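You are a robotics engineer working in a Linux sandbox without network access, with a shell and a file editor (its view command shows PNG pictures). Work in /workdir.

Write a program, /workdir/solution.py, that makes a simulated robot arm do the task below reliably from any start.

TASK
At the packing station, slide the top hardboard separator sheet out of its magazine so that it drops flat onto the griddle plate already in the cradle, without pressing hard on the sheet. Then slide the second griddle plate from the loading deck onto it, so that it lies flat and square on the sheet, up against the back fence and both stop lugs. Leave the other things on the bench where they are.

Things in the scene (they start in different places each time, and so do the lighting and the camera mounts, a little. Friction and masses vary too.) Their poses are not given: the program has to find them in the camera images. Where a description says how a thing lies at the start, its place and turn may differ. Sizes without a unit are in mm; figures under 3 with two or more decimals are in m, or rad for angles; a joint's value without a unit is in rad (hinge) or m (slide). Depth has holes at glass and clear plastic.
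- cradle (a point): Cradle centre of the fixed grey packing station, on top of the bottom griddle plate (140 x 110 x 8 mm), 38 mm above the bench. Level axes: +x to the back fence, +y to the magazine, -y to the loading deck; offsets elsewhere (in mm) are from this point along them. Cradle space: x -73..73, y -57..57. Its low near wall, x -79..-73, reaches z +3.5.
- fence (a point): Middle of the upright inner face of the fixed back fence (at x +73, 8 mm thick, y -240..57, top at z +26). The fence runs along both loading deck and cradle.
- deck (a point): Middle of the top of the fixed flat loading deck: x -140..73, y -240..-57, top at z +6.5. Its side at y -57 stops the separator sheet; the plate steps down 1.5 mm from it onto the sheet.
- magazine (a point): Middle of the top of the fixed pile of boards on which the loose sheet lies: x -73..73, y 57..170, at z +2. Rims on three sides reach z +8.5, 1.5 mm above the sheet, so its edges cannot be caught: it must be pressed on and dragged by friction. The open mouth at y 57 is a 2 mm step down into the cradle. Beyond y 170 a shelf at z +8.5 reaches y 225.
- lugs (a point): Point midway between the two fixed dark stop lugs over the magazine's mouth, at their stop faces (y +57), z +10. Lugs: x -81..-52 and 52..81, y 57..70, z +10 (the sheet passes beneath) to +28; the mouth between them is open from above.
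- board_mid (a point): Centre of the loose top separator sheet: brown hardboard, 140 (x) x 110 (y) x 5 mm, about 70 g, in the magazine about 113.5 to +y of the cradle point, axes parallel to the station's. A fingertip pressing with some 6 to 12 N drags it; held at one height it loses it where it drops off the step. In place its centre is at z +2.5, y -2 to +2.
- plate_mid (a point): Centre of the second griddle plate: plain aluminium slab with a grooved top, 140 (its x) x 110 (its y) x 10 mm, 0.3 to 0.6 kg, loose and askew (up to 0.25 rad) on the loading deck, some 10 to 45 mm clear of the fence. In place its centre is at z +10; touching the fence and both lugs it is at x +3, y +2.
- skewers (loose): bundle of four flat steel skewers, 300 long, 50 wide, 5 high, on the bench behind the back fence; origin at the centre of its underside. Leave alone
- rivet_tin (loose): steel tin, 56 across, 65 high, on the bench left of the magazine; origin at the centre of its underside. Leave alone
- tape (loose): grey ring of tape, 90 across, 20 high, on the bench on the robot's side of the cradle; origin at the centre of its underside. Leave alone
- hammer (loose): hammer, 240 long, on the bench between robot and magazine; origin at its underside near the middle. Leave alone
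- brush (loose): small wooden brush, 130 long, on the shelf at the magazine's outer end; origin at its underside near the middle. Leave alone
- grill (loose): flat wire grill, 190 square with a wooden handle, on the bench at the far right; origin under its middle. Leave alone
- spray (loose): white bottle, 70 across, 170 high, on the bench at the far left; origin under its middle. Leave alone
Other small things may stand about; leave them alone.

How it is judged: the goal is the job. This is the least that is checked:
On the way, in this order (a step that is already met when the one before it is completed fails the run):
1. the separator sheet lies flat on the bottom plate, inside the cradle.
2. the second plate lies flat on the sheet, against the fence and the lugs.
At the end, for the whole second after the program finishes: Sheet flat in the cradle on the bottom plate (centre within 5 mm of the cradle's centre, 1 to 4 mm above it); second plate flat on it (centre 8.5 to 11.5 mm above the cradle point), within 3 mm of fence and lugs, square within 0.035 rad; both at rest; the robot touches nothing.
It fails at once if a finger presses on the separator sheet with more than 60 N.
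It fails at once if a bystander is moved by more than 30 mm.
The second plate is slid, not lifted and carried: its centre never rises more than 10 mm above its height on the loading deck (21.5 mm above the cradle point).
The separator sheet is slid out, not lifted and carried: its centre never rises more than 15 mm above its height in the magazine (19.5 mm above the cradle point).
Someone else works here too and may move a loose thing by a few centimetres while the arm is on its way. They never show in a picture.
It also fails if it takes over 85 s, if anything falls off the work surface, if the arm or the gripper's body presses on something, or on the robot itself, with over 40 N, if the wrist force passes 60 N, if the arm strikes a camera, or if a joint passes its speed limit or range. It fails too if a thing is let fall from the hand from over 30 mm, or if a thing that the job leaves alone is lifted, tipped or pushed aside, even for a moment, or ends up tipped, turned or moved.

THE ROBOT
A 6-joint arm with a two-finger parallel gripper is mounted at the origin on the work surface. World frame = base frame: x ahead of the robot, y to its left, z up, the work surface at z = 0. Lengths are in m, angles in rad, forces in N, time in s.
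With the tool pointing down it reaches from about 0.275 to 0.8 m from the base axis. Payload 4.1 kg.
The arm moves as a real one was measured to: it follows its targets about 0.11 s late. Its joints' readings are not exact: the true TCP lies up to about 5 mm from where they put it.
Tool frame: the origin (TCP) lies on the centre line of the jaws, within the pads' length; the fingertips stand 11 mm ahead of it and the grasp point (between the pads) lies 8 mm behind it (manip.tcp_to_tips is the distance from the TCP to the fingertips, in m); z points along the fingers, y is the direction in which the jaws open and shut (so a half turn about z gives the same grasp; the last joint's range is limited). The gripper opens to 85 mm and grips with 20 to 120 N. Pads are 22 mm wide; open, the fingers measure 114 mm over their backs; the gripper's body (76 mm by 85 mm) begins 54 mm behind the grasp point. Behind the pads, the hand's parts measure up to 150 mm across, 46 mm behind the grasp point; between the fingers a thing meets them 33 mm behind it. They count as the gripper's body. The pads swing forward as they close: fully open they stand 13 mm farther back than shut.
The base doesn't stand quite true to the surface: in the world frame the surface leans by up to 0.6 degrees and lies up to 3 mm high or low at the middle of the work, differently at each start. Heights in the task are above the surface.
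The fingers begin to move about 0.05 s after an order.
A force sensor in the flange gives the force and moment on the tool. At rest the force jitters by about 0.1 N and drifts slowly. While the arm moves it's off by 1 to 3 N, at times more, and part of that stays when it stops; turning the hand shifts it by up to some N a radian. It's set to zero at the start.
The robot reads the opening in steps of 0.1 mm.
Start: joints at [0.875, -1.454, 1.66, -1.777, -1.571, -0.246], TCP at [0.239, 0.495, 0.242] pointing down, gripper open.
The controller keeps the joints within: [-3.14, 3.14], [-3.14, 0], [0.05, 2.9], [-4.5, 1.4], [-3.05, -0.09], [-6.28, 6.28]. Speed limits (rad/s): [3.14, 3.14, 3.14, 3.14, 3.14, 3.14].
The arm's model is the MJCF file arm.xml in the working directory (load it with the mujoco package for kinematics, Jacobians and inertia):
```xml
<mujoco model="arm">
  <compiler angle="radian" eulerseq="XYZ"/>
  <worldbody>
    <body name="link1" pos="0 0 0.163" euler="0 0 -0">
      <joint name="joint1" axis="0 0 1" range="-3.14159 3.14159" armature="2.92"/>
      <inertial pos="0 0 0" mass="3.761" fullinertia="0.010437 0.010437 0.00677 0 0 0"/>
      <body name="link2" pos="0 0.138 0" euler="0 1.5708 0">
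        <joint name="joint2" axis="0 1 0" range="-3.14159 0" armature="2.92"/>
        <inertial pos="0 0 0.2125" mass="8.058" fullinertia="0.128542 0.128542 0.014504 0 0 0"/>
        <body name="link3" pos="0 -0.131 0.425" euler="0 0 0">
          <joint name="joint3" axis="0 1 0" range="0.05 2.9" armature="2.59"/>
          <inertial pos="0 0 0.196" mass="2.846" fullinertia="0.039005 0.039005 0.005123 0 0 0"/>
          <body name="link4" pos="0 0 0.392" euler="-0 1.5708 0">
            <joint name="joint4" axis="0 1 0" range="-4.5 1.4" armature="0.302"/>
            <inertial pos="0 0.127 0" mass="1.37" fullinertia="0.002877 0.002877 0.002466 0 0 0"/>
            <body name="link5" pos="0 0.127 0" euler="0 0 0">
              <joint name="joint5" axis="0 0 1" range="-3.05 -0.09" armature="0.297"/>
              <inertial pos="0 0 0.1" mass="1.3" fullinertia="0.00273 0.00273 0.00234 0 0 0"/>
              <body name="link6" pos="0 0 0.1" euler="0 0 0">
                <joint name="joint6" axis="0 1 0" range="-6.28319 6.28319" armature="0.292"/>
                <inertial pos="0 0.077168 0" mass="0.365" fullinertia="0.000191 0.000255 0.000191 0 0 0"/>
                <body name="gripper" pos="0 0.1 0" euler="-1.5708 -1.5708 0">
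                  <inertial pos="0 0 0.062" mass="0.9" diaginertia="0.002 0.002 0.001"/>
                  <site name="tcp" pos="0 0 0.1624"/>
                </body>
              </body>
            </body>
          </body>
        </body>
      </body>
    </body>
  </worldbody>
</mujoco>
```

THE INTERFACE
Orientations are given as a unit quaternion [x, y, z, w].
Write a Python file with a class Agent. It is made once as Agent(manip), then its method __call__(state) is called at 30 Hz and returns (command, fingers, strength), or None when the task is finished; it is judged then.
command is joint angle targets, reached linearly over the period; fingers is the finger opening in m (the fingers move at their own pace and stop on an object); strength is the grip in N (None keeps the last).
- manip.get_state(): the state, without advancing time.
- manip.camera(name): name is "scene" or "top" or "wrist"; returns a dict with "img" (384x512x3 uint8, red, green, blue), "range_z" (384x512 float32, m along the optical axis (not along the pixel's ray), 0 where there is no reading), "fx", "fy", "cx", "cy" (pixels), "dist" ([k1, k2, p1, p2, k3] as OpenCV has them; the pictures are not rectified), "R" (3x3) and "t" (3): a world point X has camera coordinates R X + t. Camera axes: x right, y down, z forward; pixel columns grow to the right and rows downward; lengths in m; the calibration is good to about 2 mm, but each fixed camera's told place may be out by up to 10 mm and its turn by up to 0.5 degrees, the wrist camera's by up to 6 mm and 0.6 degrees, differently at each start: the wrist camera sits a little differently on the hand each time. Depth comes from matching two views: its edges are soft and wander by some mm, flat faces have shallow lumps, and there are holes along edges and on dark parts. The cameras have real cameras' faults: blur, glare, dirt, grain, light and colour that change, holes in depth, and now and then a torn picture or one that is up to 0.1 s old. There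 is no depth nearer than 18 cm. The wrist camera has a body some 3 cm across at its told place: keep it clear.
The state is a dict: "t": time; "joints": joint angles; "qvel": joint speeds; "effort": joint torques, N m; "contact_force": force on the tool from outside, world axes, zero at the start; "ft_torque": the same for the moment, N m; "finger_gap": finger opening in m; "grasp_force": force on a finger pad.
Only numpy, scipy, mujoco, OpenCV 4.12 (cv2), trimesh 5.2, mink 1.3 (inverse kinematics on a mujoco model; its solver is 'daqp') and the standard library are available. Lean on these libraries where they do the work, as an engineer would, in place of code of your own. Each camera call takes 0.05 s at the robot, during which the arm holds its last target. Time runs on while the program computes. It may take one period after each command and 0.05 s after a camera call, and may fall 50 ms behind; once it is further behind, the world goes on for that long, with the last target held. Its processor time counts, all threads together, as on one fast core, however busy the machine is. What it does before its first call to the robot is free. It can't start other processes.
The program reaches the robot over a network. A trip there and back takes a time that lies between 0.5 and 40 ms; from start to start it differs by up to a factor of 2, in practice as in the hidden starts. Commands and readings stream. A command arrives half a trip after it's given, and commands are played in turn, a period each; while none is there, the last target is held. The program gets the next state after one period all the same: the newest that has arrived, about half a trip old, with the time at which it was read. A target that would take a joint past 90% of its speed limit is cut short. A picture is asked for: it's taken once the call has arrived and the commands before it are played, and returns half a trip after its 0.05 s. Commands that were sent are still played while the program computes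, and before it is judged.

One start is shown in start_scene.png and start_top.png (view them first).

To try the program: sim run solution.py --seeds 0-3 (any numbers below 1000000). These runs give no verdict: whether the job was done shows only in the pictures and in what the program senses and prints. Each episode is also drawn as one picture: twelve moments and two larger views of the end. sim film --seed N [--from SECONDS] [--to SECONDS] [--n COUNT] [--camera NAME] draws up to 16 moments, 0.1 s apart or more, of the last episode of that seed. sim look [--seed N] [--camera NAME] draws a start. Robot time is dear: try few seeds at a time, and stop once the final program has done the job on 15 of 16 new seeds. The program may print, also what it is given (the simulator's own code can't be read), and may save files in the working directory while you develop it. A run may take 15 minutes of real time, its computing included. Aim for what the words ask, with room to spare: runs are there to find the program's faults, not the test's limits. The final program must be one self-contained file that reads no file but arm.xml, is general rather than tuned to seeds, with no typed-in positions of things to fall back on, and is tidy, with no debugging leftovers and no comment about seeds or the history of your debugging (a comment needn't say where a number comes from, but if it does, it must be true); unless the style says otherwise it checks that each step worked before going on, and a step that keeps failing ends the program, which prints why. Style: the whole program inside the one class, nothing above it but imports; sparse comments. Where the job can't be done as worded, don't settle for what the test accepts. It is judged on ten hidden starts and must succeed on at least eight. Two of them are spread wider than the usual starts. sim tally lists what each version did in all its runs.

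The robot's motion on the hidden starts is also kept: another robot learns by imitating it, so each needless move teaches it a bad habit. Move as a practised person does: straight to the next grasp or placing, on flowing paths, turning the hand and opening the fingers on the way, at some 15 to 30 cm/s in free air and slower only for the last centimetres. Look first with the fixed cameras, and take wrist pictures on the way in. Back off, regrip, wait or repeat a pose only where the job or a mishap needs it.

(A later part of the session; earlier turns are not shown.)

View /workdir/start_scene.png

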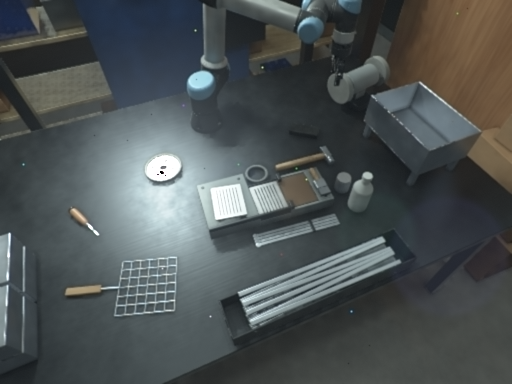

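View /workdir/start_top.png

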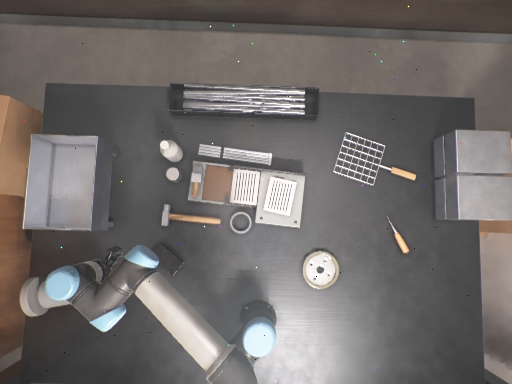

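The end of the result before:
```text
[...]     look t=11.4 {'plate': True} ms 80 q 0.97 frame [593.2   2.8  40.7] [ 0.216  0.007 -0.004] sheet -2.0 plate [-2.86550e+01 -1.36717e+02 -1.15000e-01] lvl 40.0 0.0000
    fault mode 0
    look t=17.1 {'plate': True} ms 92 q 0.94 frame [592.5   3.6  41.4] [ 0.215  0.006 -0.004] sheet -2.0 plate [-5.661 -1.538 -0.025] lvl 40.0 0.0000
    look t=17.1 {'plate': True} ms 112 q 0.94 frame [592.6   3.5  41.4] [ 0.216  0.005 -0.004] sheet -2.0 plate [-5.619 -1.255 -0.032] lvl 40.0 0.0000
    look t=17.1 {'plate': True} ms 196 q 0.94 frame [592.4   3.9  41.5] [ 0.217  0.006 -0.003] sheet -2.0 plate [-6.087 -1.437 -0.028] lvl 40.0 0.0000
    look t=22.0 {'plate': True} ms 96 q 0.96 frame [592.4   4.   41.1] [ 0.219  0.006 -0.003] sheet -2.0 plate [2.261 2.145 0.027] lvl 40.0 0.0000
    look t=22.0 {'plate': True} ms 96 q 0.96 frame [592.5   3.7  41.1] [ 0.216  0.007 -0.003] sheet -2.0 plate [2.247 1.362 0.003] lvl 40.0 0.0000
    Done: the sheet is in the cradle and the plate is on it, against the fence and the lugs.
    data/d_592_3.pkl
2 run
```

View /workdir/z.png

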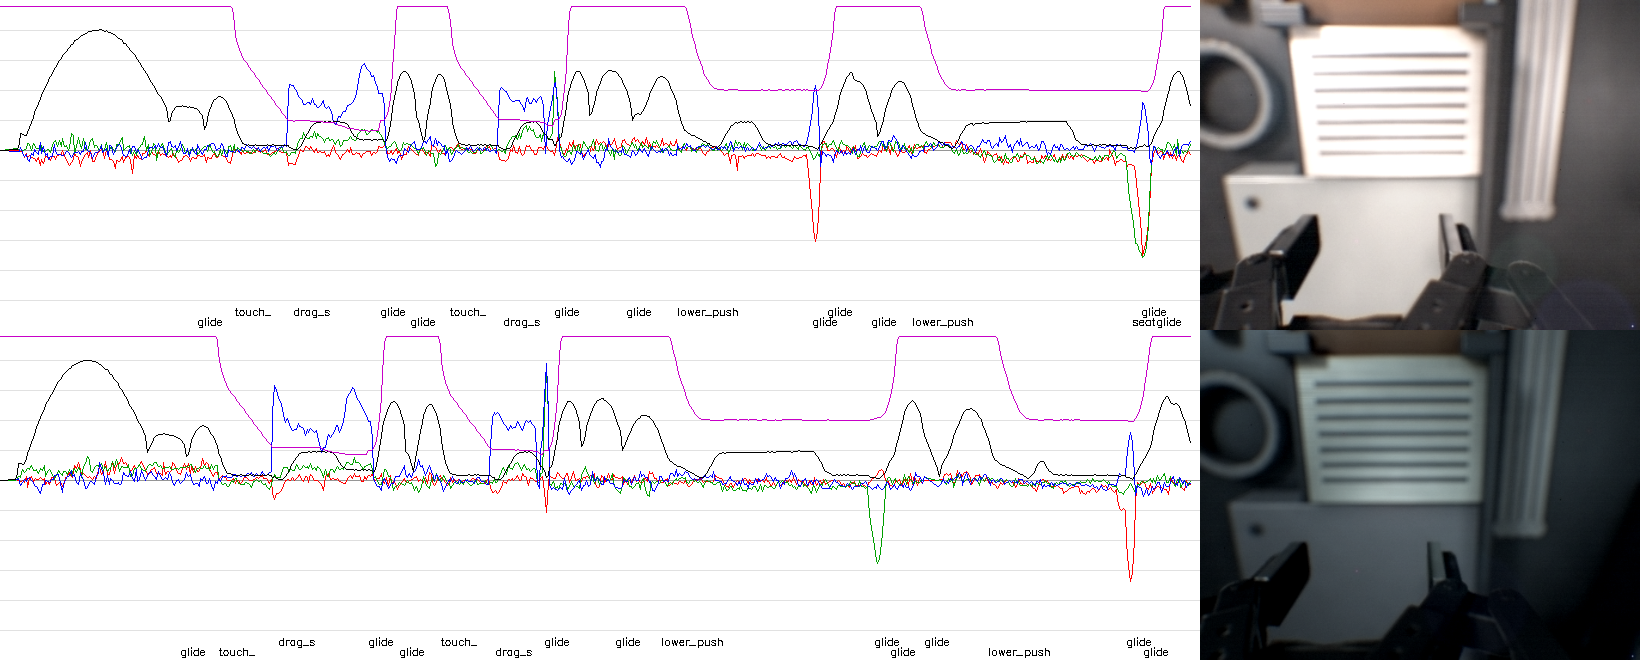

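```bash
cd /workdir; cat solution.py; awk 'length>110' solution.py
```

```text
from collections import deque

import cv2
import mink
import mujoco
import numpy as np
from scipy.interpolate import CubicHermiteSpline
from scipy.signal import correlate
from scipy.spatial.transform import Rotation


class Agent:
    """Drags the separator sheet into the cradle, then pushes the plate onto it.

    Lengths are in mm. A hand pose is (x, y, z, yaw) of the fingertips, pointing down,
    with the jaws opening along x. Poses are in the station's frame unless called world.
    """

    class Failed(Exception):
        pass

    DT = 1 / 30
    # Boxes: x from, x to, y from, y to, top.
    STATION = np.array([
        [-140, 73, -240, -57, 6.5],  # deck
        [73, 81, -240, 57, 26],  # fence
        [-79, -73, -57, 57, 3.5],  # near wall
        [-73, 73, -57, 57, 0],  # bottom plate
        [-73, 73, 57, 170, 2],  # pile
        [-81, -73, 57, 170, 8.5], [73, 81, 57, 170, 8.5],  # rims
        [-81, 81, 170, 225, 8.5],  # shelf
        [-81, -52, 57, 70, 28], [52, 81, 57, 70, 28],  # lugs
    ])
    SLAB = np.array([[-70, 70, -55, 55, 0.0]])
    CRADLE_HEIGHT = 38
    MOUTH = 57
    SHEET_HOME = -2
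    PLATE_HOME = np.array([3.0, 2.0])
    PLATE_TOP = 16.5
    PAD_HALF_WIDTH, PAD_THICKNESS = 11, 7
    OPEN, PUSH_GAP = 85, 60
    PUSH_HEIGHT = 10
    LOOK_HEIGHT = 110
    STANDOFF = 15
    CREEP = 12
    MAX_SKEW = 0.38
    PRESS, PIN, SEAT = 9, 14, 15  # N
    STIFFNESS = 11  # N/mm
    GIVE = 0.35  # mm/s per N

    def __init__(self, manip):
        cv2.setNumThreads(1)
        self.manip = manip
        self.model = mujoco.MjModel.from_xml_path("arm.xml")
        self.commanded = mink.Configuration(self.model)
        self.measured = mink.Configuration(self.model)
        self.task = mink.FrameTask("tcp", "site", position_cost=1.0, orientation_cost=1.0)
        self.limits = [mink.ConfigurationLimit(self.model)]
        self.forces = deque(maxlen=8)
        self.tare = np.zeros(3)
        self.velocity = np.zeros(4)
        self.gap = self.OPEN
        self.roll = self.roll_goal = 0.0
        self.rays = {}
        self.fixes = []
        self.state = self.target = None
        # The station's frame as the arm works in it, and as the last picture showed it.
        self.origin = self.heading = self.level = self.lean = None
        self.frame = self.points = None
        self.sheet = self.plate = None  # y of the sheet; x, y, yaw of the plate
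        self.script = self.job()

    def __call__(self, state):
        self.state = state
        self.forces.append(np.asarray(state["contact_force"]))
        try:
            next(self.script)
        except StopIteration:
            return None
        except self.Failed as why:
            print("Stopped:", why)
            return None
        return self.joint_targets(), self.gap / 1000, 30.0

    # The job

    def job(self):
        self.commanded.update(self.state["joints"])
        self.target = self.hand()
        self.find_station()
        yield from self.place_sheet()
        yield from self.place_plate()
        print("Done: the sheet is in the cradle and the plate is on it, against the fence and the lugs.")

    def place_sheet(self):
        self.gap = 0.0
        yield from self.glide([-8, self.sheet - 5, 155, 0], 210, [25, -45, -100, 0])
        yield from self.look()
        first = self.frame
        yield from self.glide([0, self.sheet - 23, 90, 0], 110, [0, -8, -95, 0])
        yield from self.look()
        # An old picture taken while descending shows the station too low, so the higher one counts.
        self.level = max((r.apply([0, self.sheet, 0]) + t)[2] for r, t in (first, self.frame))
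        for _ in range(3):
            yield from self.drag_sheet()
            y = self.pose()[1]
            yield from self.glide([-3, y - 25, 85, 0], 150, [-10, -90, 90, 0])
            yield from self.look()
            if self.sheet_in_place():
                return
        raise self.Failed("the sheet does not drop flat into the cradle")

    def place_plate(self):
        askew = abs(self.plate[2]) > self.MAX_SKEW
        self.gap = self.OPEN if askew else self.PUSH_GAP
        yaw = 0.55 * self.plate[2]
        over = self.plate[:2] + self.turned([-10, -25], yaw)
        yield from self.glide([*over, self.LOOK_HEIGHT, yaw], 170, [-20, -100, -25, yaw * askew])
        yield from self.look(plate=True)
        for _ in range(6):
            across, along = self.PLATE_HOME - self.plate[:2]
            if abs(self.plate[2]) > self.MAX_SKEW:
                yield from self.twist()
            elif across > 0.55 * max(along, 0) + 2:
                yield from self.push_to_fence()
            else:
                yield from self.push_to_lugs()
            x, y, _ = self.plate
            self.gap, self.roll_goal = self.PUSH_GAP, 0.0
            if y < -self.MOUTH:
                yield from self.glide([x - 10, y - 28, self.LOOK_HEIGHT - 10, 0], 140, [-20, -60, 0, 0])
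                yield from self.look(plate=True)
                continue
            yield from self.glide([x, y - 50, self.LOOK_HEIGHT, 0], 150)
            if (yield from self.plate_in_place()):
                return
        raise self.Failed("the plate does not seat against the fence and the lugs")

    def drag_sheet(self):
        # Pressed ahead of its middle, the sheet noses down the step without a sudden drop.
        inset = 30
        start, end = self.sheet - 55 + inset, self.SHEET_HOME - 55 + inset

        def top(y):
            heel = inset + self.PAD_HALF_WIDTH
            on_step = 2 * heel / max(self.MOUTH - y + inset, heel)
            return 5 + on_step * np.interp(y, [end, end + 5], [0.3, 1])

        yield from self.glide([0, start, top(start) + 9, 0], 110, [0, 0, -self.CREEP, 0])
        yield from self.touch_down(self.PRESS, 25)
        if not self.touching():
            raise self.Failed("the fingers do not meet the sheet")
        first = self.pose(self.hand())
        pose, speed = self.pose(), 0.0
        sliding = deque(maxlen=15)
        while pose[1] > end - 9:
            _, drag, press = self.force()
            if pose[1] > end + 3:
                sliding.append(drag)
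            elif drag > np.median(sliding or [0]) + 3.5:
                break
            speed = self.paced(speed, pose[1] - end - 6, 70, 25)
            y = pose[1] - speed * self.DT
            pose[2] += top(y) - top(pose[1]) + self.GIVE * (press - self.PRESS) * self.DT
            pose[1] = y
            yield from self.step(pose)
        self.velocity[:] = 0
        # The two ends of the stroke give the station's height and lean as the arm feels them.
        last = self.pose(self.hand())
        self.level += last[2] - 5
        if first[1] - last[1] > 80 and self.force()[2] > 2:
            lean = (first[2] - top(start) - last[2] + 5) / (first[1] - last[1])
            lean = np.clip(lean, -0.02, 0.02)
            self.lean += lean
            self.level -= lean * last[1]
        self.sheet = self.SHEET_HOME

    def touch_down(self, force, reach):
        self.tare = np.median(self.forces, axis=0)
        pose = self.pose()
        floor, held = pose[2] - reach, 0
        while held < 3 and pose[2] > floor:
            if self.touching():
                pose[2] = self.pose(self.hand())[2] - force / self.STIFFNESS
                held += 1
            else:
                pose[2] -= self.CREEP * self.DT
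                held = 0
            yield from self.step(pose)

    def touching(self):
        return self.force()[2] > 3.5

    def twist(self):
        """Turns the plate square on the deck. It is too wide to grip, so the open hand leans:
        one fingertip pins the top while the other, lower, swings the long edge round it."""
        start = self.plate.copy()
        goal = np.array([-32, min(start[1], -130), 0])
        way = -np.sign(start[2])
        pin, landing, bearing = [-35, -33 * way], -0.54 * way, -0.39 * way
        self.gap, self.roll_goal = self.OPEN, 0.065
        height = self.PLATE_TOP - self.roll_goal * self.OPEN / 2

        def hand(plate, slant, z):
            yaw = plate[2] + slant
            xy = plate[:2] + self.turned(pin, plate[2]) + self.turned([self.OPEN / 2, 0], yaw)
            return np.array([*xy, z, yaw])

        yield from self.glide(hand(start, landing, height + 10), 110, [0, 0, -self.CREEP, 0])
        yield from self.touch_down(self.PIN, 14)
        z = self.pose()[2]
        if self.touching() and self.pose(self.hand())[2] < height + 3.5:
            ticks = int((0.8 + abs(start[2])) / self.DT)
            for share in np.arange(1, ticks + 1) / ticks:
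                if np.linalg.norm(self.force()[:2]) > 25:
                    break
                # The plate is drawn clear of the fence before its corner swings out.
                shift, turn = (np.sin(np.pi / 2 * min(u, 1)) ** 2 for u in (2.2 * share, share))
                self.plate = start + (goal - start) * [shift, shift, turn]
                z += self.GIVE * (self.force()[2] - self.PIN) * self.DT
                yield from self.step(hand(self.plate, landing + shift * (bearing - landing), z))
        self.velocity[:] = 0
        yield from self.glide(self.pose() + [0, 0, 14, 0], 50, [0, 0, 90, 0])

    def push_to_lugs(self):
        """One stroke on the rear edge that steers the plate along the fence into its corner."""
        self.gap = self.PUSH_GAP
        x, y, yaw = self.plate
        run = max(self.PLATE_HOME[1] - y, 1)
        # The fingers work left of the middle and end a little turned, which keeps the plate's
        # leading corner on the fence. They drift past the fence line and slip along the edge.
        drift = min(run / 120, 1) * np.array([10, 20])

        def hand(travel):
            turn = np.interp(travel, [0, max(run / 2, 30)], [yaw, -0.04])
            side = np.interp(travel / run, [0, 0.7, 1], [x, *(self.PLATE_HOME[0] + drift)])
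            reach = self.turned([-25, -55 - self.PAD_HALF_WIDTH], turn)
            return np.array([side + reach[0], y + travel + reach[1], self.PUSH_HEIGHT, turn])

        if not (yield from self.lower_beside(hand(-self.STANDOFF))):
            return
        travel = yield from self.push(hand, run, 1)
        if abs(travel - run) < 15:
            yield from self.seat()
            self.plate = np.array([*self.PLATE_HOME, 0])
        else:
            self.plate[1] += max(travel, 0)
        yield from self.glide(self.pose() + [-3, -7, 10, 0], 45, [0, 0, 80, 0])

    def seat(self):
        """Holds the plate to the lugs and wipes it along them until the fence stops it."""
        pose = self.pose()
        while pose[0] < 20:
            side, ahead, _ = -self.force()
            if side > 0.8 * self.SEAT:
                break
            pose[:2] += np.array([20, 0.5 * (self.SEAT - ahead)]) * self.DT
            yield from self.step(pose)
        self.velocity[:] = 0

    def push_to_fence(self):
        """For a plate too far from the fence to be steered there from behind."""
        self.gap = 0.0
        x, _, yaw = self.plate
        edge = self.plate[:2] + self.turned([-70 - self.PAD_THICKNESS, 0], yaw)
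        run = max(73 - x - 70 * np.cos(yaw) - 55 * abs(np.sin(yaw)), 0)

        def hand(travel):
            return np.array([edge[0] + travel, edge[1], self.PUSH_HEIGHT, yaw])

        if (yield from self.lower_beside(hand(-self.STANDOFF))):
            yield from self.push(hand, run, 0)
            self.plate[0] += run
            yield from self.glide(self.pose() + [-7, 0, 10, 0], 45, [0, 0, 80, 0])

    def lower_beside(self, pose):
        """Comes down next to the plate; rises again and says so if the fingers land on something."""
        yield from self.glide(pose + [0, 0, 16, 0], 130, [0, 0, -45, 0])
        self.tare = np.median(self.forces, axis=0)
        for _ in self.glide(pose, 25):
            yield
            if self.force()[2] > 8:
                self.target, self.velocity = self.hand() + [0, 0, 2, 0], np.zeros(4)
                yield from self.glide(self.pose() + [0, 0, 20, 0], 60, [0, 0, 80, 0])
                return False
        return True

    def push(self, hand, run, axis):
        """Follows hand(travel) until the plate stops, which is expected at travel = run."""
        travel, speed = -self.STANDOFF, 0.0
        while travel < run + 14:
            near = travel > run - 14
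            if -self.force()[axis] > (10 if near else 18):
                if not near:
                    self.target = self.hand()
                break
            speed = self.paced(speed, run - 10 - travel, 70, self.CREEP)
            travel += speed * self.DT
            yield from self.step(hand(travel))
        self.velocity[:] = 0
        return travel

    def sheet_in_place(self):
        x, y, z = self.points.T
        ends = [z[(abs(x) < 60) & (abs(y - at) < 10)] for at in (-35, 35)]
        heights = [np.median(end) for end in ends if len(end) > 20]
        return self.sheet < 4 and bool(heights) and all(abs(h - 5) < 1.0 for h in heights)

    def plate_in_place(self):
        """Depth edges wander, so a doubtful picture is averaged with further ones."""
        seen = []
        for _ in range(3):
            yield from self.look(plate=True)
            seen.append(self.plate)
            self.plate = np.median(seen, axis=0)
            if max(self.PLATE_HOME - self.plate[:2]) < 2 and abs(self.plate[2]) < 0.025:
                return True
        return False

    # Motion

    @staticmethod
    def turned(xy, angle):
        c, s = np.cos(angle), np.sin(angle)
        return np.asarray(xy) @ np.array([[c, s], [-s, c]])

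    def world(self, pose):
        x, y, z, yaw = pose
        return np.array([*(self.origin + self.turned([x, y], self.heading)),
                         z + self.level + self.lean * y, yaw + self.heading])

    def pose(self, world=None):
        world = self.target if world is None else world
        x, y = self.turned(world[:2] - self.origin, -self.heading)
        return np.array([x, y, world[2] - self.level - self.lean * y, world[3] - self.heading])

    def force(self):
        force = self.forces[-1] - self.tare
        return np.array([*self.turned(force[:2], -self.heading), force[2]])

    def tip_length(self):
        """The pads swing back on an arc as they open."""
        gap = 1000 * self.state["finger_gap"]
        return 1000 * self.manip.tcp_to_tips - 13 * (max(gap - 10, 0) / 75) ** 2

    def hand(self):
        """World pose of the fingertips by the joint readings."""
        self.measured.update(self.state["joints"])
        tcp = self.measured.get_transform_frame_to_world("tcp", "site")
        _, jaws, ahead = tcp.rotation().as_matrix().T
        return np.array([*(1000 * tcp.translation() + self.tip_length() * ahead),
                         np.arctan2(jaws[1], jaws[0])])

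    def joint_targets(self):
        self.roll += np.clip(self.roll_goal - self.roll, -0.12 * self.DT, 0.12 * self.DT)
        tool = mink.SO3.from_rpy_radians(np.pi + self.roll, 0, self.target[3] + np.pi / 2)
        tcp = (self.target[:3] - self.tip_length() * tool.as_matrix()[:, 2]) / 1000
        self.task.set_target(mink.SE3.from_rotation_and_translation(tool, tcp))
        for _ in range(3):
            rate = mink.solve_ik(self.commanded, [self.task], self.DT, "daqp", 1e-6, limits=self.limits)
            self.commanded.integrate_inplace(rate, self.DT)
        return self.commanded.q

    def step(self, pose):
        target = self.world(pose)
        self.velocity, self.target = (target - self.target) / self.DT, target
        yield

    def paced(self, speed, distance, fast, slow):
        """Next speed of a stroke that has slowed down by the time the distance is covered."""
        accel = 250
        return min(speed + accel * self.DT, fast, np.sqrt(slow ** 2 + 2 * accel * max(distance, 0)))

    def glide(self, pose, speed, passing=(0, 0, 0, 0)):
        """Curves on from the present motion to a pose, passed at the given velocity."""
        goal = self.world(pose)
        passing = np.array([*self.turned(passing[:2], self.heading), *passing[2:]])
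        move = goal - self.target
        ticks = int(np.ceil(max(np.linalg.norm(move[:3]) / speed, abs(move[3]) / 1.2, 0.2) / self.DT))
        curve = CubicHermiteSpline([0, ticks * self.DT], [self.target, goal], [self.velocity, passing])
        for t in np.arange(1, ticks + 1) * self.DT:
            self.target, self.velocity = curve(t), curve(t, 1)
            yield

    # Vision

    def cloud(self, name, stride):
        """World points from a new depth picture."""
        view = self.manip.camera(name)
        depth = view["range_z"][::stride, ::stride]
        if name not in self.rays:
            v, u = np.indices(depth.shape).reshape(2, -1) * float(stride)
            lens = np.array([[view["fx"], 0, view["cx"]], [0, view["fy"], view["cy"]], [0, 0, 1]])
            rays = cv2.undistortPoints(np.c_[u, v][:, None], lens, np.asarray(view["dist"]))[:, 0]
            self.rays[name] = np.c_[rays, np.ones(len(rays))]
        seen = depth.ravel() > 0
        return 1000 * (self.rays[name][seen] * depth.reshape(-1, 1)[seen] - view["t"]) @ view["R"]

    def match(self, xy, raised, boxes, yaws, cell):
        """Pose (x, y, yaw) at which the boxes' outline best covers the raised points, and its score."""
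        ring = 4 * cell
        half = int((np.hypot(abs(boxes[:, :2]).max(), abs(boxes[:, 2:4]).max()) + ring) / cell)
        edges = [np.arange(lo, hi + cell, cell) for lo, hi in zip(xy.min(0) - ring, xy.max(0) + ring)]
        votes = np.histogram2d(*xy.T, edges, weights=np.where(raised, 1, -1))[0]
        votes = np.sign(votes).astype(np.float32)
        x, y = np.mgrid[-half:half + 1, -half:half + 1] * cell
        outside = np.min([np.maximum.reduce([b[0] - x, x - b[1], b[2] - y, y - b[3]]) for b in boxes], 0)
        shape = np.select([outside < 0, outside < ring], [1, -1]).astype(np.float32)
        found = []
        for yaw in yaws:
            turn = cv2.getRotationMatrix2D((half, half), np.degrees(yaw), 1)
            scores = correlate(votes, cv2.warpAffine(shape, turn, shape.shape), "same", "fft")
            _, score, _, (j, i) = cv2.minMaxLoc(scores)
            found.append((score / abs(shape).sum(), edges[0][i] + cell / 2, edges[1][j] + cell / 2, yaw))
        score, *pose = max(found)
        return np.array(pose), score

    def find_station(self):
        """Rough poses from the fixed cameras: the station is a block of known outline on the bench."""
        for name in ("top", "scene", "top", "scene"):
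            points = self.cloud(name, 1)
            x, y, z = points.T
            points = points[(x > 200) & (x < 900) & (abs(y) < 500) & (abs(z) < 150)]
            if len(points) < 5000:
                continue
            basis = np.c_[points[:, :2], np.ones(len(points))]
            height = points[:, 2] - np.median(points[:, 2])
            for band in (15, 8, 5):
                bench = abs(height) < band
                height = points[:, 2] - basis @ np.linalg.lstsq(basis[bench], points[bench, 2])[0]
            raised = (height > 26) & (height < 75)
            station, score = self.match(points[:, :2], raised, self.STATION, np.arange(-0.9, 0.9, 0.04), 6)
            if score > 0.6:
                break
        else:
            raise self.Failed("the station is not in view")
        self.origin, self.heading = station[:2], station[2]
        self.level, self.lean = self.CRADLE_HEIGHT, 0.0
        self.frame = Rotation.from_euler("z", self.heading), np.array([*self.origin, self.level])
        self.points = np.c_[self.turned(points[:, :2] - self.origin, -self.heading), height - self.level]
        self.sheet = self.STATION[4, 2:4].mean()
        self.find_plate()

    def find_plate(self):
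        x, y, z = self.points.T
        area = (x > -160) & (x < 70) & (y > -260) & (y < 54) & (z < 22)
        raised = z[area] > 11
        if raised.sum() < 100:
            raise self.Failed("the plate is not in view")
        yaws = np.arange(-29, 13) * np.pi / 42
        self.plate, _ = self.match(self.points[area, :2], raised, self.SLAB, yaws, 4)

    def find_sheet(self):
        x, y, z = self.points.T
        lane = (abs(x) < 45) & (y > -57) & (y < 168)
        votes = np.where(z[lane] > np.where(y[lane] > self.MOUTH, 4.5, 2.5), 1, -1)
        places = np.arange(self.SHEET_HOME, 116.0)
        scores = (abs(y[lane] - places[:, None]) < 55) @ votes
        self.sheet = places[scores == scores.max()].mean()

    def surface_offsets(self, points):
        """Signed distance of points from the modelled scene, its normals, and which are on the plate."""
        sheet = self.SLAB + [0, 0, self.sheet, self.sheet, np.interp(self.sheet, [0, self.MOUTH], [5, 7])]
        plate = self.SLAB + [0, 0, 0, 0, np.interp(self.plate[1], [-self.MOUTH, 0], [self.PLATE_TOP, 15])]
        boxes = np.vstack([self.STATION, sheet, plate]).astype(np.float32)
        xy = np.repeat(points.T[:2, None].astype(np.float32), len(boxes), 1)
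        xy[:, -1] = self.turned(points[:, :2] - self.plate[:2], -self.plate[2]).T
        xy -= (boxes[:, [0, 2]] + boxes[:, [1, 3]]).T[..., None] / 2
        half = (boxes[:, [1, 3]] - boxes[:, [0, 2]]).T[..., None] / 2
        beyond = np.stack([*(abs(xy) - half), points[:, 2].astype(np.float32) - boxes[:, 4:]])
        distance = beyond.max(0)
        box, each = distance.argmin(0), np.arange(len(points))
        normals = np.eye(3)[beyond[:, box, each].argmax(0)]
        normals[:, :2] *= np.sign(xy[:, box, each]).T
        on_plate = box == len(boxes) - 1
        normals[on_plate, :2] = self.turned(normals[on_plate, :2], self.plate[2])
        return distance[box, each], normals, on_plate

    def align(self, cloud, scales, plate):
        """Fits the station's frame, and optionally the plate on it; returns the share of points explained."""
        for scale in scales:
            turn, shift = self.frame
            points = (cloud - shift) @ turn.as_matrix()
            offsets, normals, on_plate = self.surface_offsets(points)
            moment = np.cross(np.c_[points[:, :2] - self.plate[:2], points[:, 2]], normals)[:, 2]
            rows = np.c_[normals, np.cross(points, normals) / 100,
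                         np.c_[normals[:, :2], moment / 100] * (on_plate & plate)[:, None]]
            weighted = rows.T / (1 + (offsets / scale) ** 2)
            change = np.linalg.solve(weighted @ rows + np.eye(9), weighted @ offsets)
            self.frame = turn * Rotation.from_rotvec(change[3:6] / 100), shift + turn.apply(change[:3])
            self.plate = self.plate + change[6:] / [1, 1, 100]
        turn, shift = self.frame
        self.points = (cloud - shift) @ turn.as_matrix()
        return np.mean(abs(offsets) < 1.5)

    def near_station(self, cloud, margin):
        turn, shift = self.frame
        x, y, z = ((cloud - shift) @ turn.as_matrix()).T
        left = np.where(y < -self.MOUTH + margin, -140, -81)
        return cloud[(x > left - margin) & (x < 81 + margin) & (y > -240 - margin) & (y < 170 + margin)
                     & (z > -4 - margin / 2) & (z < 28 + margin)]

    def look(self, plate=False):
        """Measures the sheet or the plate with the wrist camera; stops for another picture if need be."""
        before = self.frame, self.sheet, self.plate
        for _ in range(4):
            cloud = self.cloud("wrist", 3)
            rough = self.near_station(cloud, 18)
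            if len(rough) > 1000:
                self.align(rough[::len(rough) // 1000], np.geomspace(8, 1.5, 24), False)
                cloud = self.near_station(cloud, 4)
                self.align(cloud, (2,), False)
                self.find_plate() if plate else self.find_sheet()
                if self.align(cloud, (3, 2, 2, 1.5, 1.5, 1.5), plate) > 0.8:
                    turn, shift = self.frame
                    self.fixes.append([*shift[:2], turn.as_euler("ZYX")[0]])
                    fix = np.median(self.fixes, axis=0)
                    self.origin, self.heading = fix[:2], fix[2]
                    return
            self.frame, self.sheet, self.plate = before
            yield from self.glide(self.pose() + [0, 0, 10, 0], 30)
        raise self.Failed("the wrist camera does not show the station clearly")
```

```bash
cd /workdir; python - <<'E'
s=open('solution.py').read()
def rep(a,b):
    global s
    assert s.count(a)==1,a
    s=s.replace(a,b)
a=s.index("            if score > 0.6:");b=s.index("    def find_plate")
s=s[:a]+'''            self.origin, self.heading = station[:2], station[2]
            self.level, self.lean = self.CRADLE_HEIGHT, 0.0
            self.frame = Rotation.from_euler("z", self.heading), np.array([*self.origin, self.level])
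            self.points = np.c_[self.turned(points[:, :2] - self.origin, -self.heading), height - self.level]
            self.sheet = self.STATION[4, 2:4].mean()  # aim at the magazine; the wrist camera finds the sheet
            if score > 0.6 and self.find_plate():
                return
        raise self.Failed("the fixed cameras do not show the station and the plate")

'''+s[b:]
rep('''            raise self.Failed("the plate is not in view")
''','''            return False
''')
rep('''self.SLAB, yaws, 4)
''','''self.SLAB, yaws, 4)
        return True
''')
rep('''scores.max()].mean()
''','''scores.max()].mean()
        return scores.max() > 100
''')
rep('''                self.find_plate() if plate else self.find_sheet()
                if self.align(''','''                found = self.find_plate() if plate else self.find_sheet()
                if found and self.align(''')
rep("self.pose() + [0, 0, 10, 0], 30)","self.pose() + [-10, 0, 12, 0], 40)")
rep("(abs(y - at) < 10)]","(abs(y - at) < 10) & (z < 10)]")
rep("does not show the station clearly\")","does not show the %s clearly\" % (\"plate\" if plate else \"sheet\"))")
rep("is averaged with further ones","is weighed against further ones")
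rep("rises again and says so if the fingers land on something","rises again and returns False if the fingers land on something")
open('solution.py','w').write(s)
E
sim run solution.py --seeds 200-207 | tee o1.txt | grep -v printed:
```

```text
seed 200: ran (14.4 s, 0.12 s of it while the program computed)
  peaks (forces smoothed over 0.04 s; joint_speed as a share of its limit): {'wrist_N': 26.35, 'joint_speed': 0.25}
    Done: the sheet is in the cradle and the plate is on it, against the fence and the lugs.
seed 201: ran (15.52 s, 0.11 s of it while the program computed)
  peaks (forces smoothed over 0.04 s; joint_speed as a share of its limit): {'wrist_N': 22.16, 'joint_speed': 0.28}
    Done: the sheet is in the cradle and the plate is on it, against the fence and the lugs.
seed 202: ran (20.71 s, 0.11 s of it while the program computed)
  peaks (forces smoothed over 0.04 s; joint_speed as a share of its limit): {'wrist_N': 30.35, 'joint_speed': 0.45}
    Done: the sheet is in the cradle and the plate is on it, against the fence and the lugs.
seed 203: ran (15.57 s, 0.17 s of it while the program computed)
  peaks (forces smoothed over 0.04 s; joint_speed as a share of its limit): {'wrist_N': 23.34, 'joint_speed': 0.22}
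    Done: the sheet is in the cradle and the plate is on it, against the fence and the lugs.
seed 204: ran (20.57 s)
  peaks (forces smoothed over 0.04 s; joint_speed as a share of its limit): {'wrist_N': 22.71, 'joint_speed': 0.48}
    Done: the sheet is in the cradle and the plate is on it, against the fence and the lugs.
seed 205: ran (15.35 s)
  peaks (forces smoothed over 0.04 s; joint_speed as a share of its limit): {'wrist_N': 25.27, 'joint_speed': 0.22}
    Done: the sheet is in the cradle and the plate is on it, against the fence and the lugs.
seed 206: ran (15.6 s, 0.06 s of it while the program computed)
  peaks (forces smoothed over 0.04 s; joint_speed as a share of its limit): {'wrist_N': 20.06, 'joint_speed': 0.24}
    Done: the sheet is in the cradle and the plate is on it, against the fence and the lugs.
seed 207: ran (19.72 s, 0.15 s of it while the program computed)
  peaks (forces smoothed over 0.04 s; joint_speed as a share of its limit): {'wrist_N': 24.6, 'joint_speed': 0.49}
    Done: the sheet is in the cradle and the plate is on it, against the fence and the lugs.
seed 200 drawn, picture: /workdir/pics/film_24_200.png
seed 201 drawn, picture: /workdir/pics/film_24_201.png
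seed 202 drawn, picture: /workdir/pics/film_24_202.png
seed 203 drawn, picture: /workdir/pics/film_24_203.png
seed 204 drawn, picture: /workdir/pics/film_24_204.png
seed 205 drawn, picture: /workdir/pics/film_24_205.png
seed 206 drawn, picture: /workdir/pics/film_24_206.png
seed 207 drawn, picture: /workdir/pics/film_24_207.png
8 run
```

```bash
cd /workdir; python -c "
import cv2,glob
I=[cv2.imread(x)[675:1125,:600] for x in sorted(glob.glob('pics/film_*_20[0-7].png'))]
I.append(I[0]*0)
cv2.imwrite('z.png',cv2.vconcat([cv2.hconcat(I[i*3:i*3+3]) for i in range(3)]))"; sim film --seed 202 --from 8.5 --to 15 --n 12 --camera wrist; sim tally
```

View /workdir/z.png

```text
picture: /workdir/pics/part_1_202.png
version 1, probe.py: 2 runs, on seeds 0-1; peak wrist force 0 N, highest fall 0 mm, largest shift of a thing to be left alone 0 mm
version 2, probe.py: 1 runs, on seeds 0; peak wrist force 11 N, highest fall 0 mm, largest shift of a thing to be left alone 0 mm
version 3, dev.py: 3 runs, on seeds 0-2; peak wrist force 24 N, highest fall 0 mm, largest shift of a thing to be left alone 0 mm
version 4, dev.py: 6 runs, on seeds 3-8; peak wrist force 36 N, highest fall 3 mm, largest shift of a thing to be left alone 0 mm
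version 5, dev.py: 2 runs, on seeds 6-7; peak wrist force 26 N, highest fall 0 mm, largest shift of a thing to be left alone 0 mm
version 6, dev.py: 2 runs, on seeds 0-1; peak wrist force 24 N, highest fall 0 mm, largest shift of a thing to be left alone 0 mm
version 7, solution.py as it stands: 8 runs, on seeds 200-207; peak wrist force 30 N, highest fall 0 mm, largest shift of a thing to be left alone 0 mm
```

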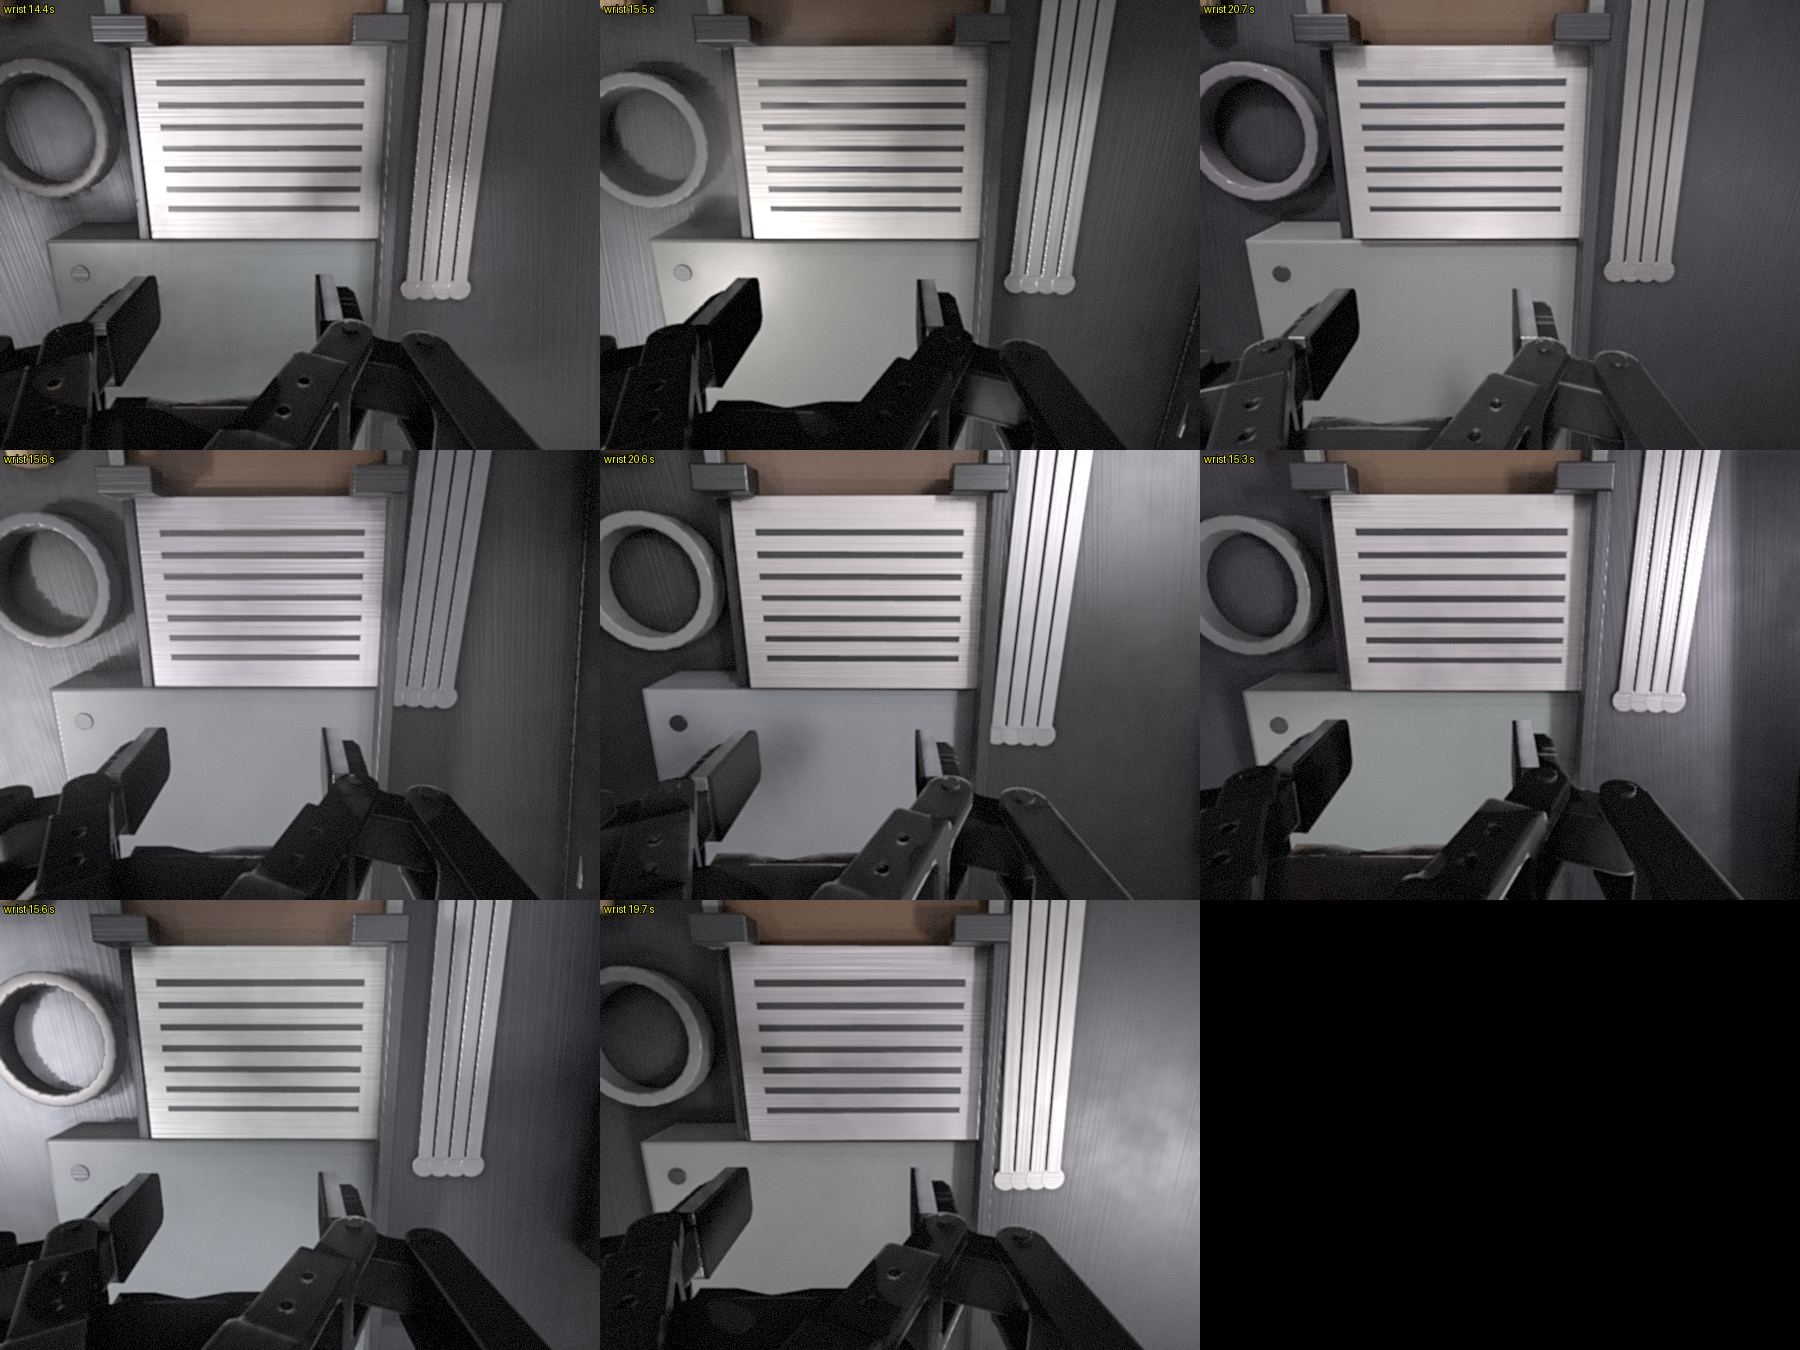

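View /workdir/pics/part_1_202.png

```bash
cd /workdir; sim run solution.py --seeds 208-215 | grep -v -e printed: -e drawn; sim tally | tail -1; python -c "
import cv2,glob
I=[cv2.imread(glob.glob('pics/film_*_%d.png'%s)[0])[675:1125,:600] for s in range(208,216)]
I.append(I[0]*0)
cv2.imwrite('z.png',cv2.vconcat([cv2.hconcat(I[i*3:i*3+3]) for i in range(3)]))"
```

View /workdir/z.png

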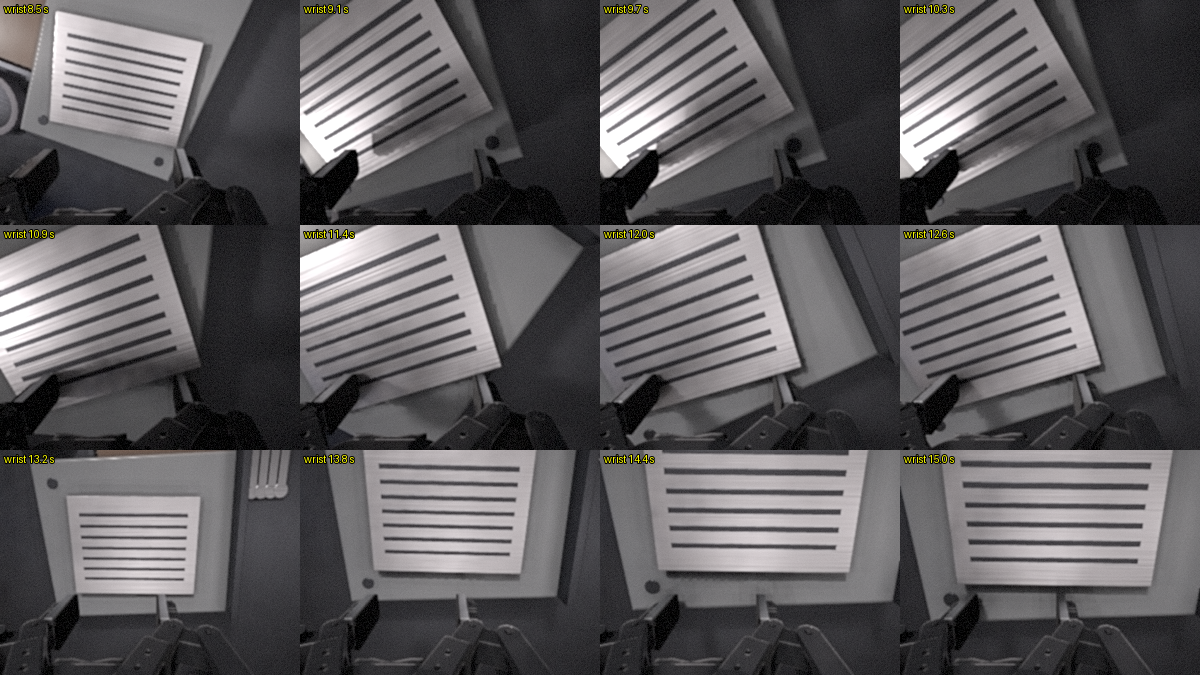

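```text
seed 208: ran (14.71 s)
  peaks (forces smoothed over 0.04 s; joint_speed as a share of its limit): {'wrist_N': 24.75, 'joint_speed': 0.3}
    Done: the sheet is in the cradle and the plate is on it, against the fence and the lugs.
seed 209: ran (15.57 s, 0.12 s of it while the program computed)
  peaks (forces smoothed over 0.04 s; joint_speed as a share of its limit): {'wrist_N': 25.52, 'joint_speed': 0.24}
    Done: the sheet is in the cradle and the plate is on it, against the fence and the lugs.
seed 210: ran (15.64 s, 0.13 s of it while the program computed)
  peaks (forces smoothed over 0.04 s; joint_speed as a share of its limit): {'wrist_N': 19.89, 'joint_speed': 0.26}
    Done: the sheet is in the cradle and the plate is on it, against the fence and the lugs.
seed 211: ran (20.57 s, 0.17 s of it while the program computed)
  peaks (forces smoothed over 0.04 s; joint_speed as a share of its limit): {'wrist_N': 21.19, 'joint_speed': 0.47}
    Done: the sheet is in the cradle and the plate is on it, against the fence and the lugs.
seed 212: ran (16.4 s, 0.53 s of it while the program computed)
  peaks (forces smoothed over 0.04 s; joint_speed as a share of its limit): {'wrist_N': 21.91, 'joint_speed': 0.32}
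    Done: the sheet is in the cradle and the plate is on it, against the fence and the lugs.
seed 213: ran (15.8 s, 0.06 s of it while the program computed)
  peaks (forces smoothed over 0.04 s; joint_speed as a share of its limit): {'wrist_N': 21.96, 'joint_speed': 0.26}
    Done: the sheet is in the cradle and the plate is on it, against the fence and the lugs.
seed 214: ran (15.57 s, 0.62 s of it while the program computed)
  peaks (forces smoothed over 0.04 s; joint_speed as a share of its limit): {'wrist_N': 20.68, 'joint_speed': 0.35}
    Done: the sheet is in the cradle and the plate is on it, against the fence and the lugs.
seed 215: ran (15.81 s, 0.16 s of it while the program computed)
  peaks (forces smoothed over 0.04 s; joint_speed as a share of its limit): {'wrist_N': 22.12, 'joint_speed': 0.3}
    Done: the sheet is in the cradle and the plate is on it, against the fence and the lugs.
8 run
version 7, solution.py as it stands: 16 runs, on seeds 200-215; peak wrist force 30 N, highest fall 0 mm, largest shift of a thing to be left alone 0 mm
```

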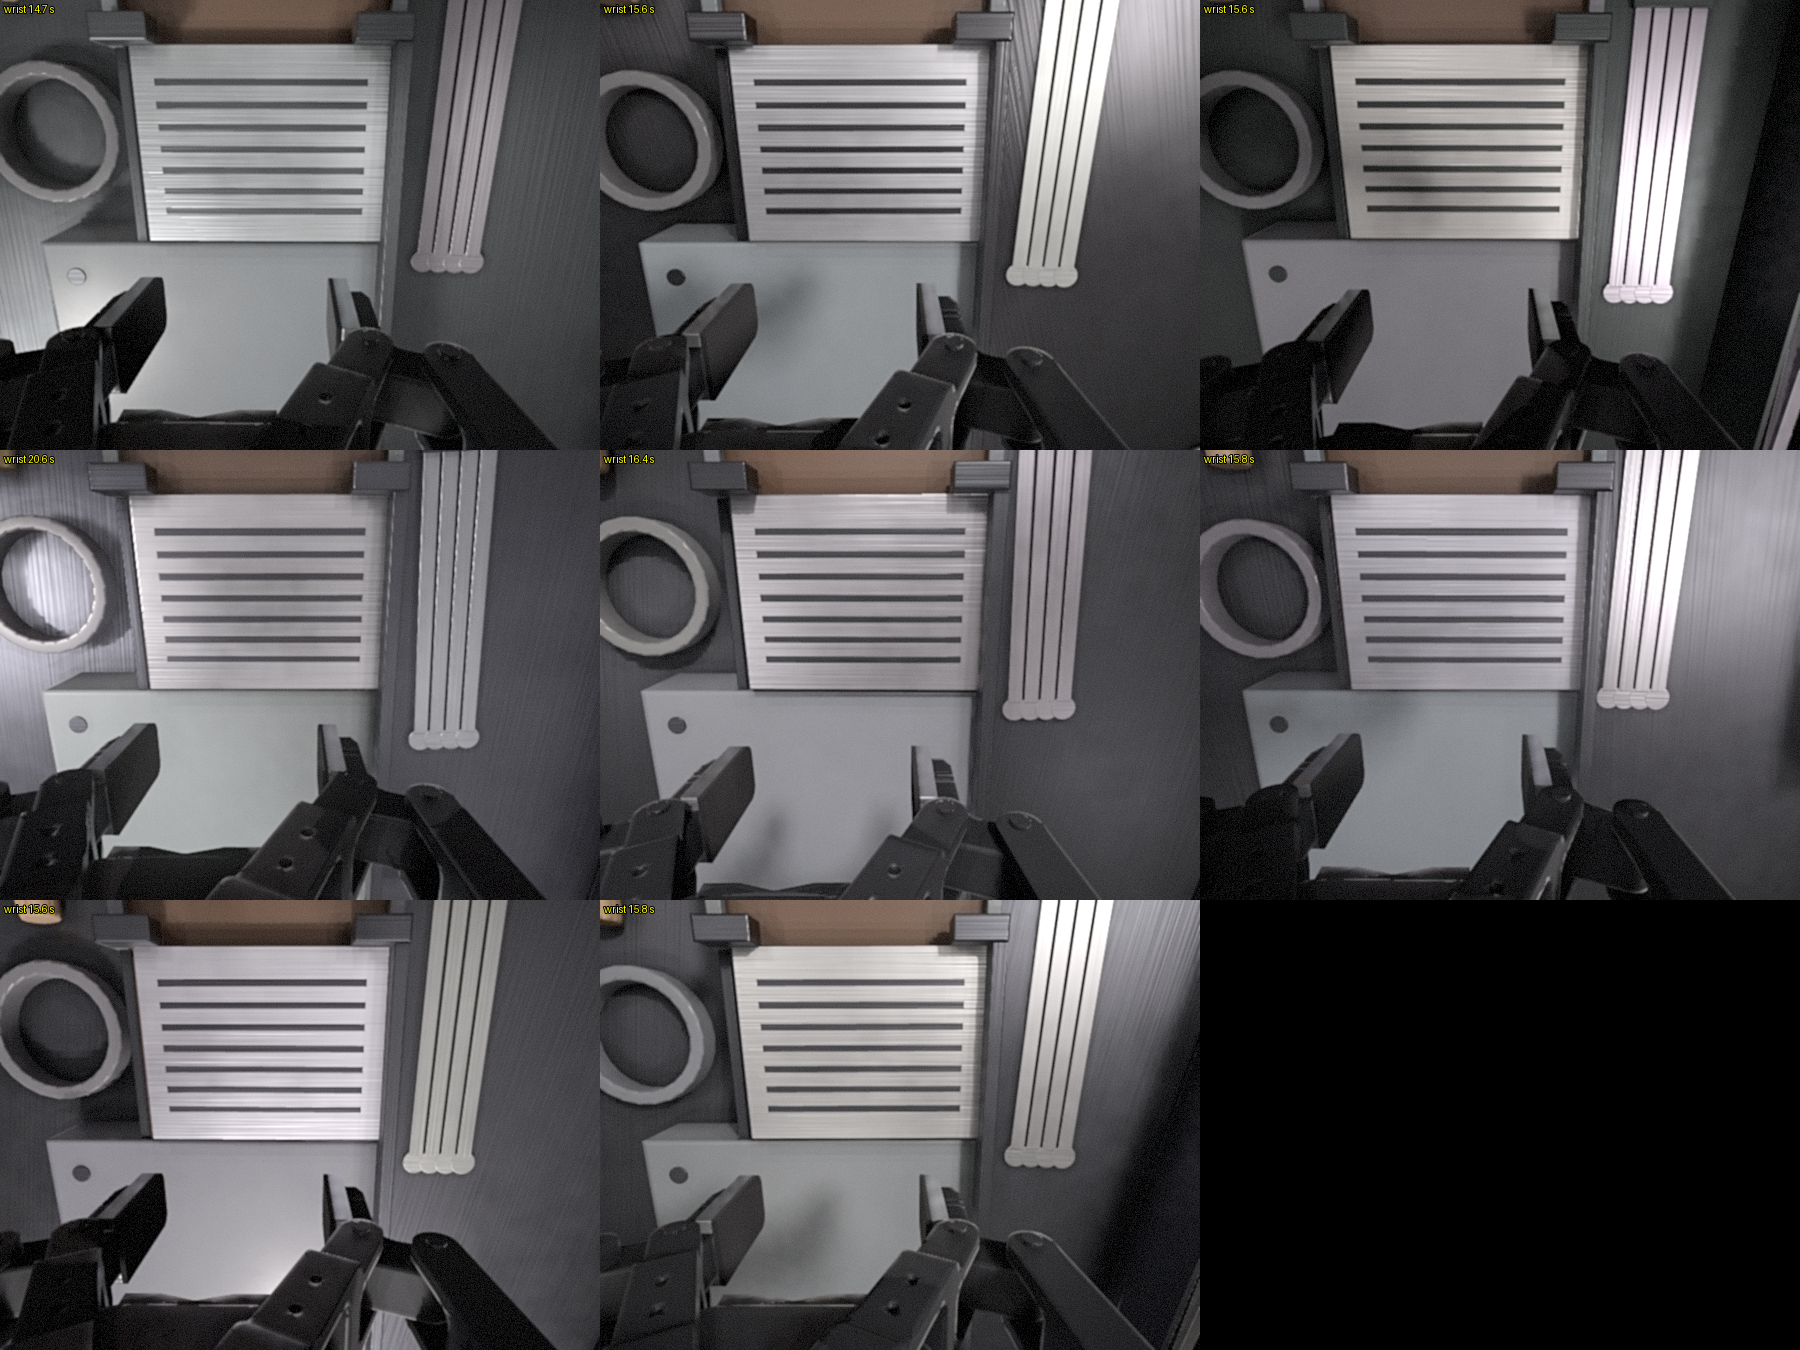

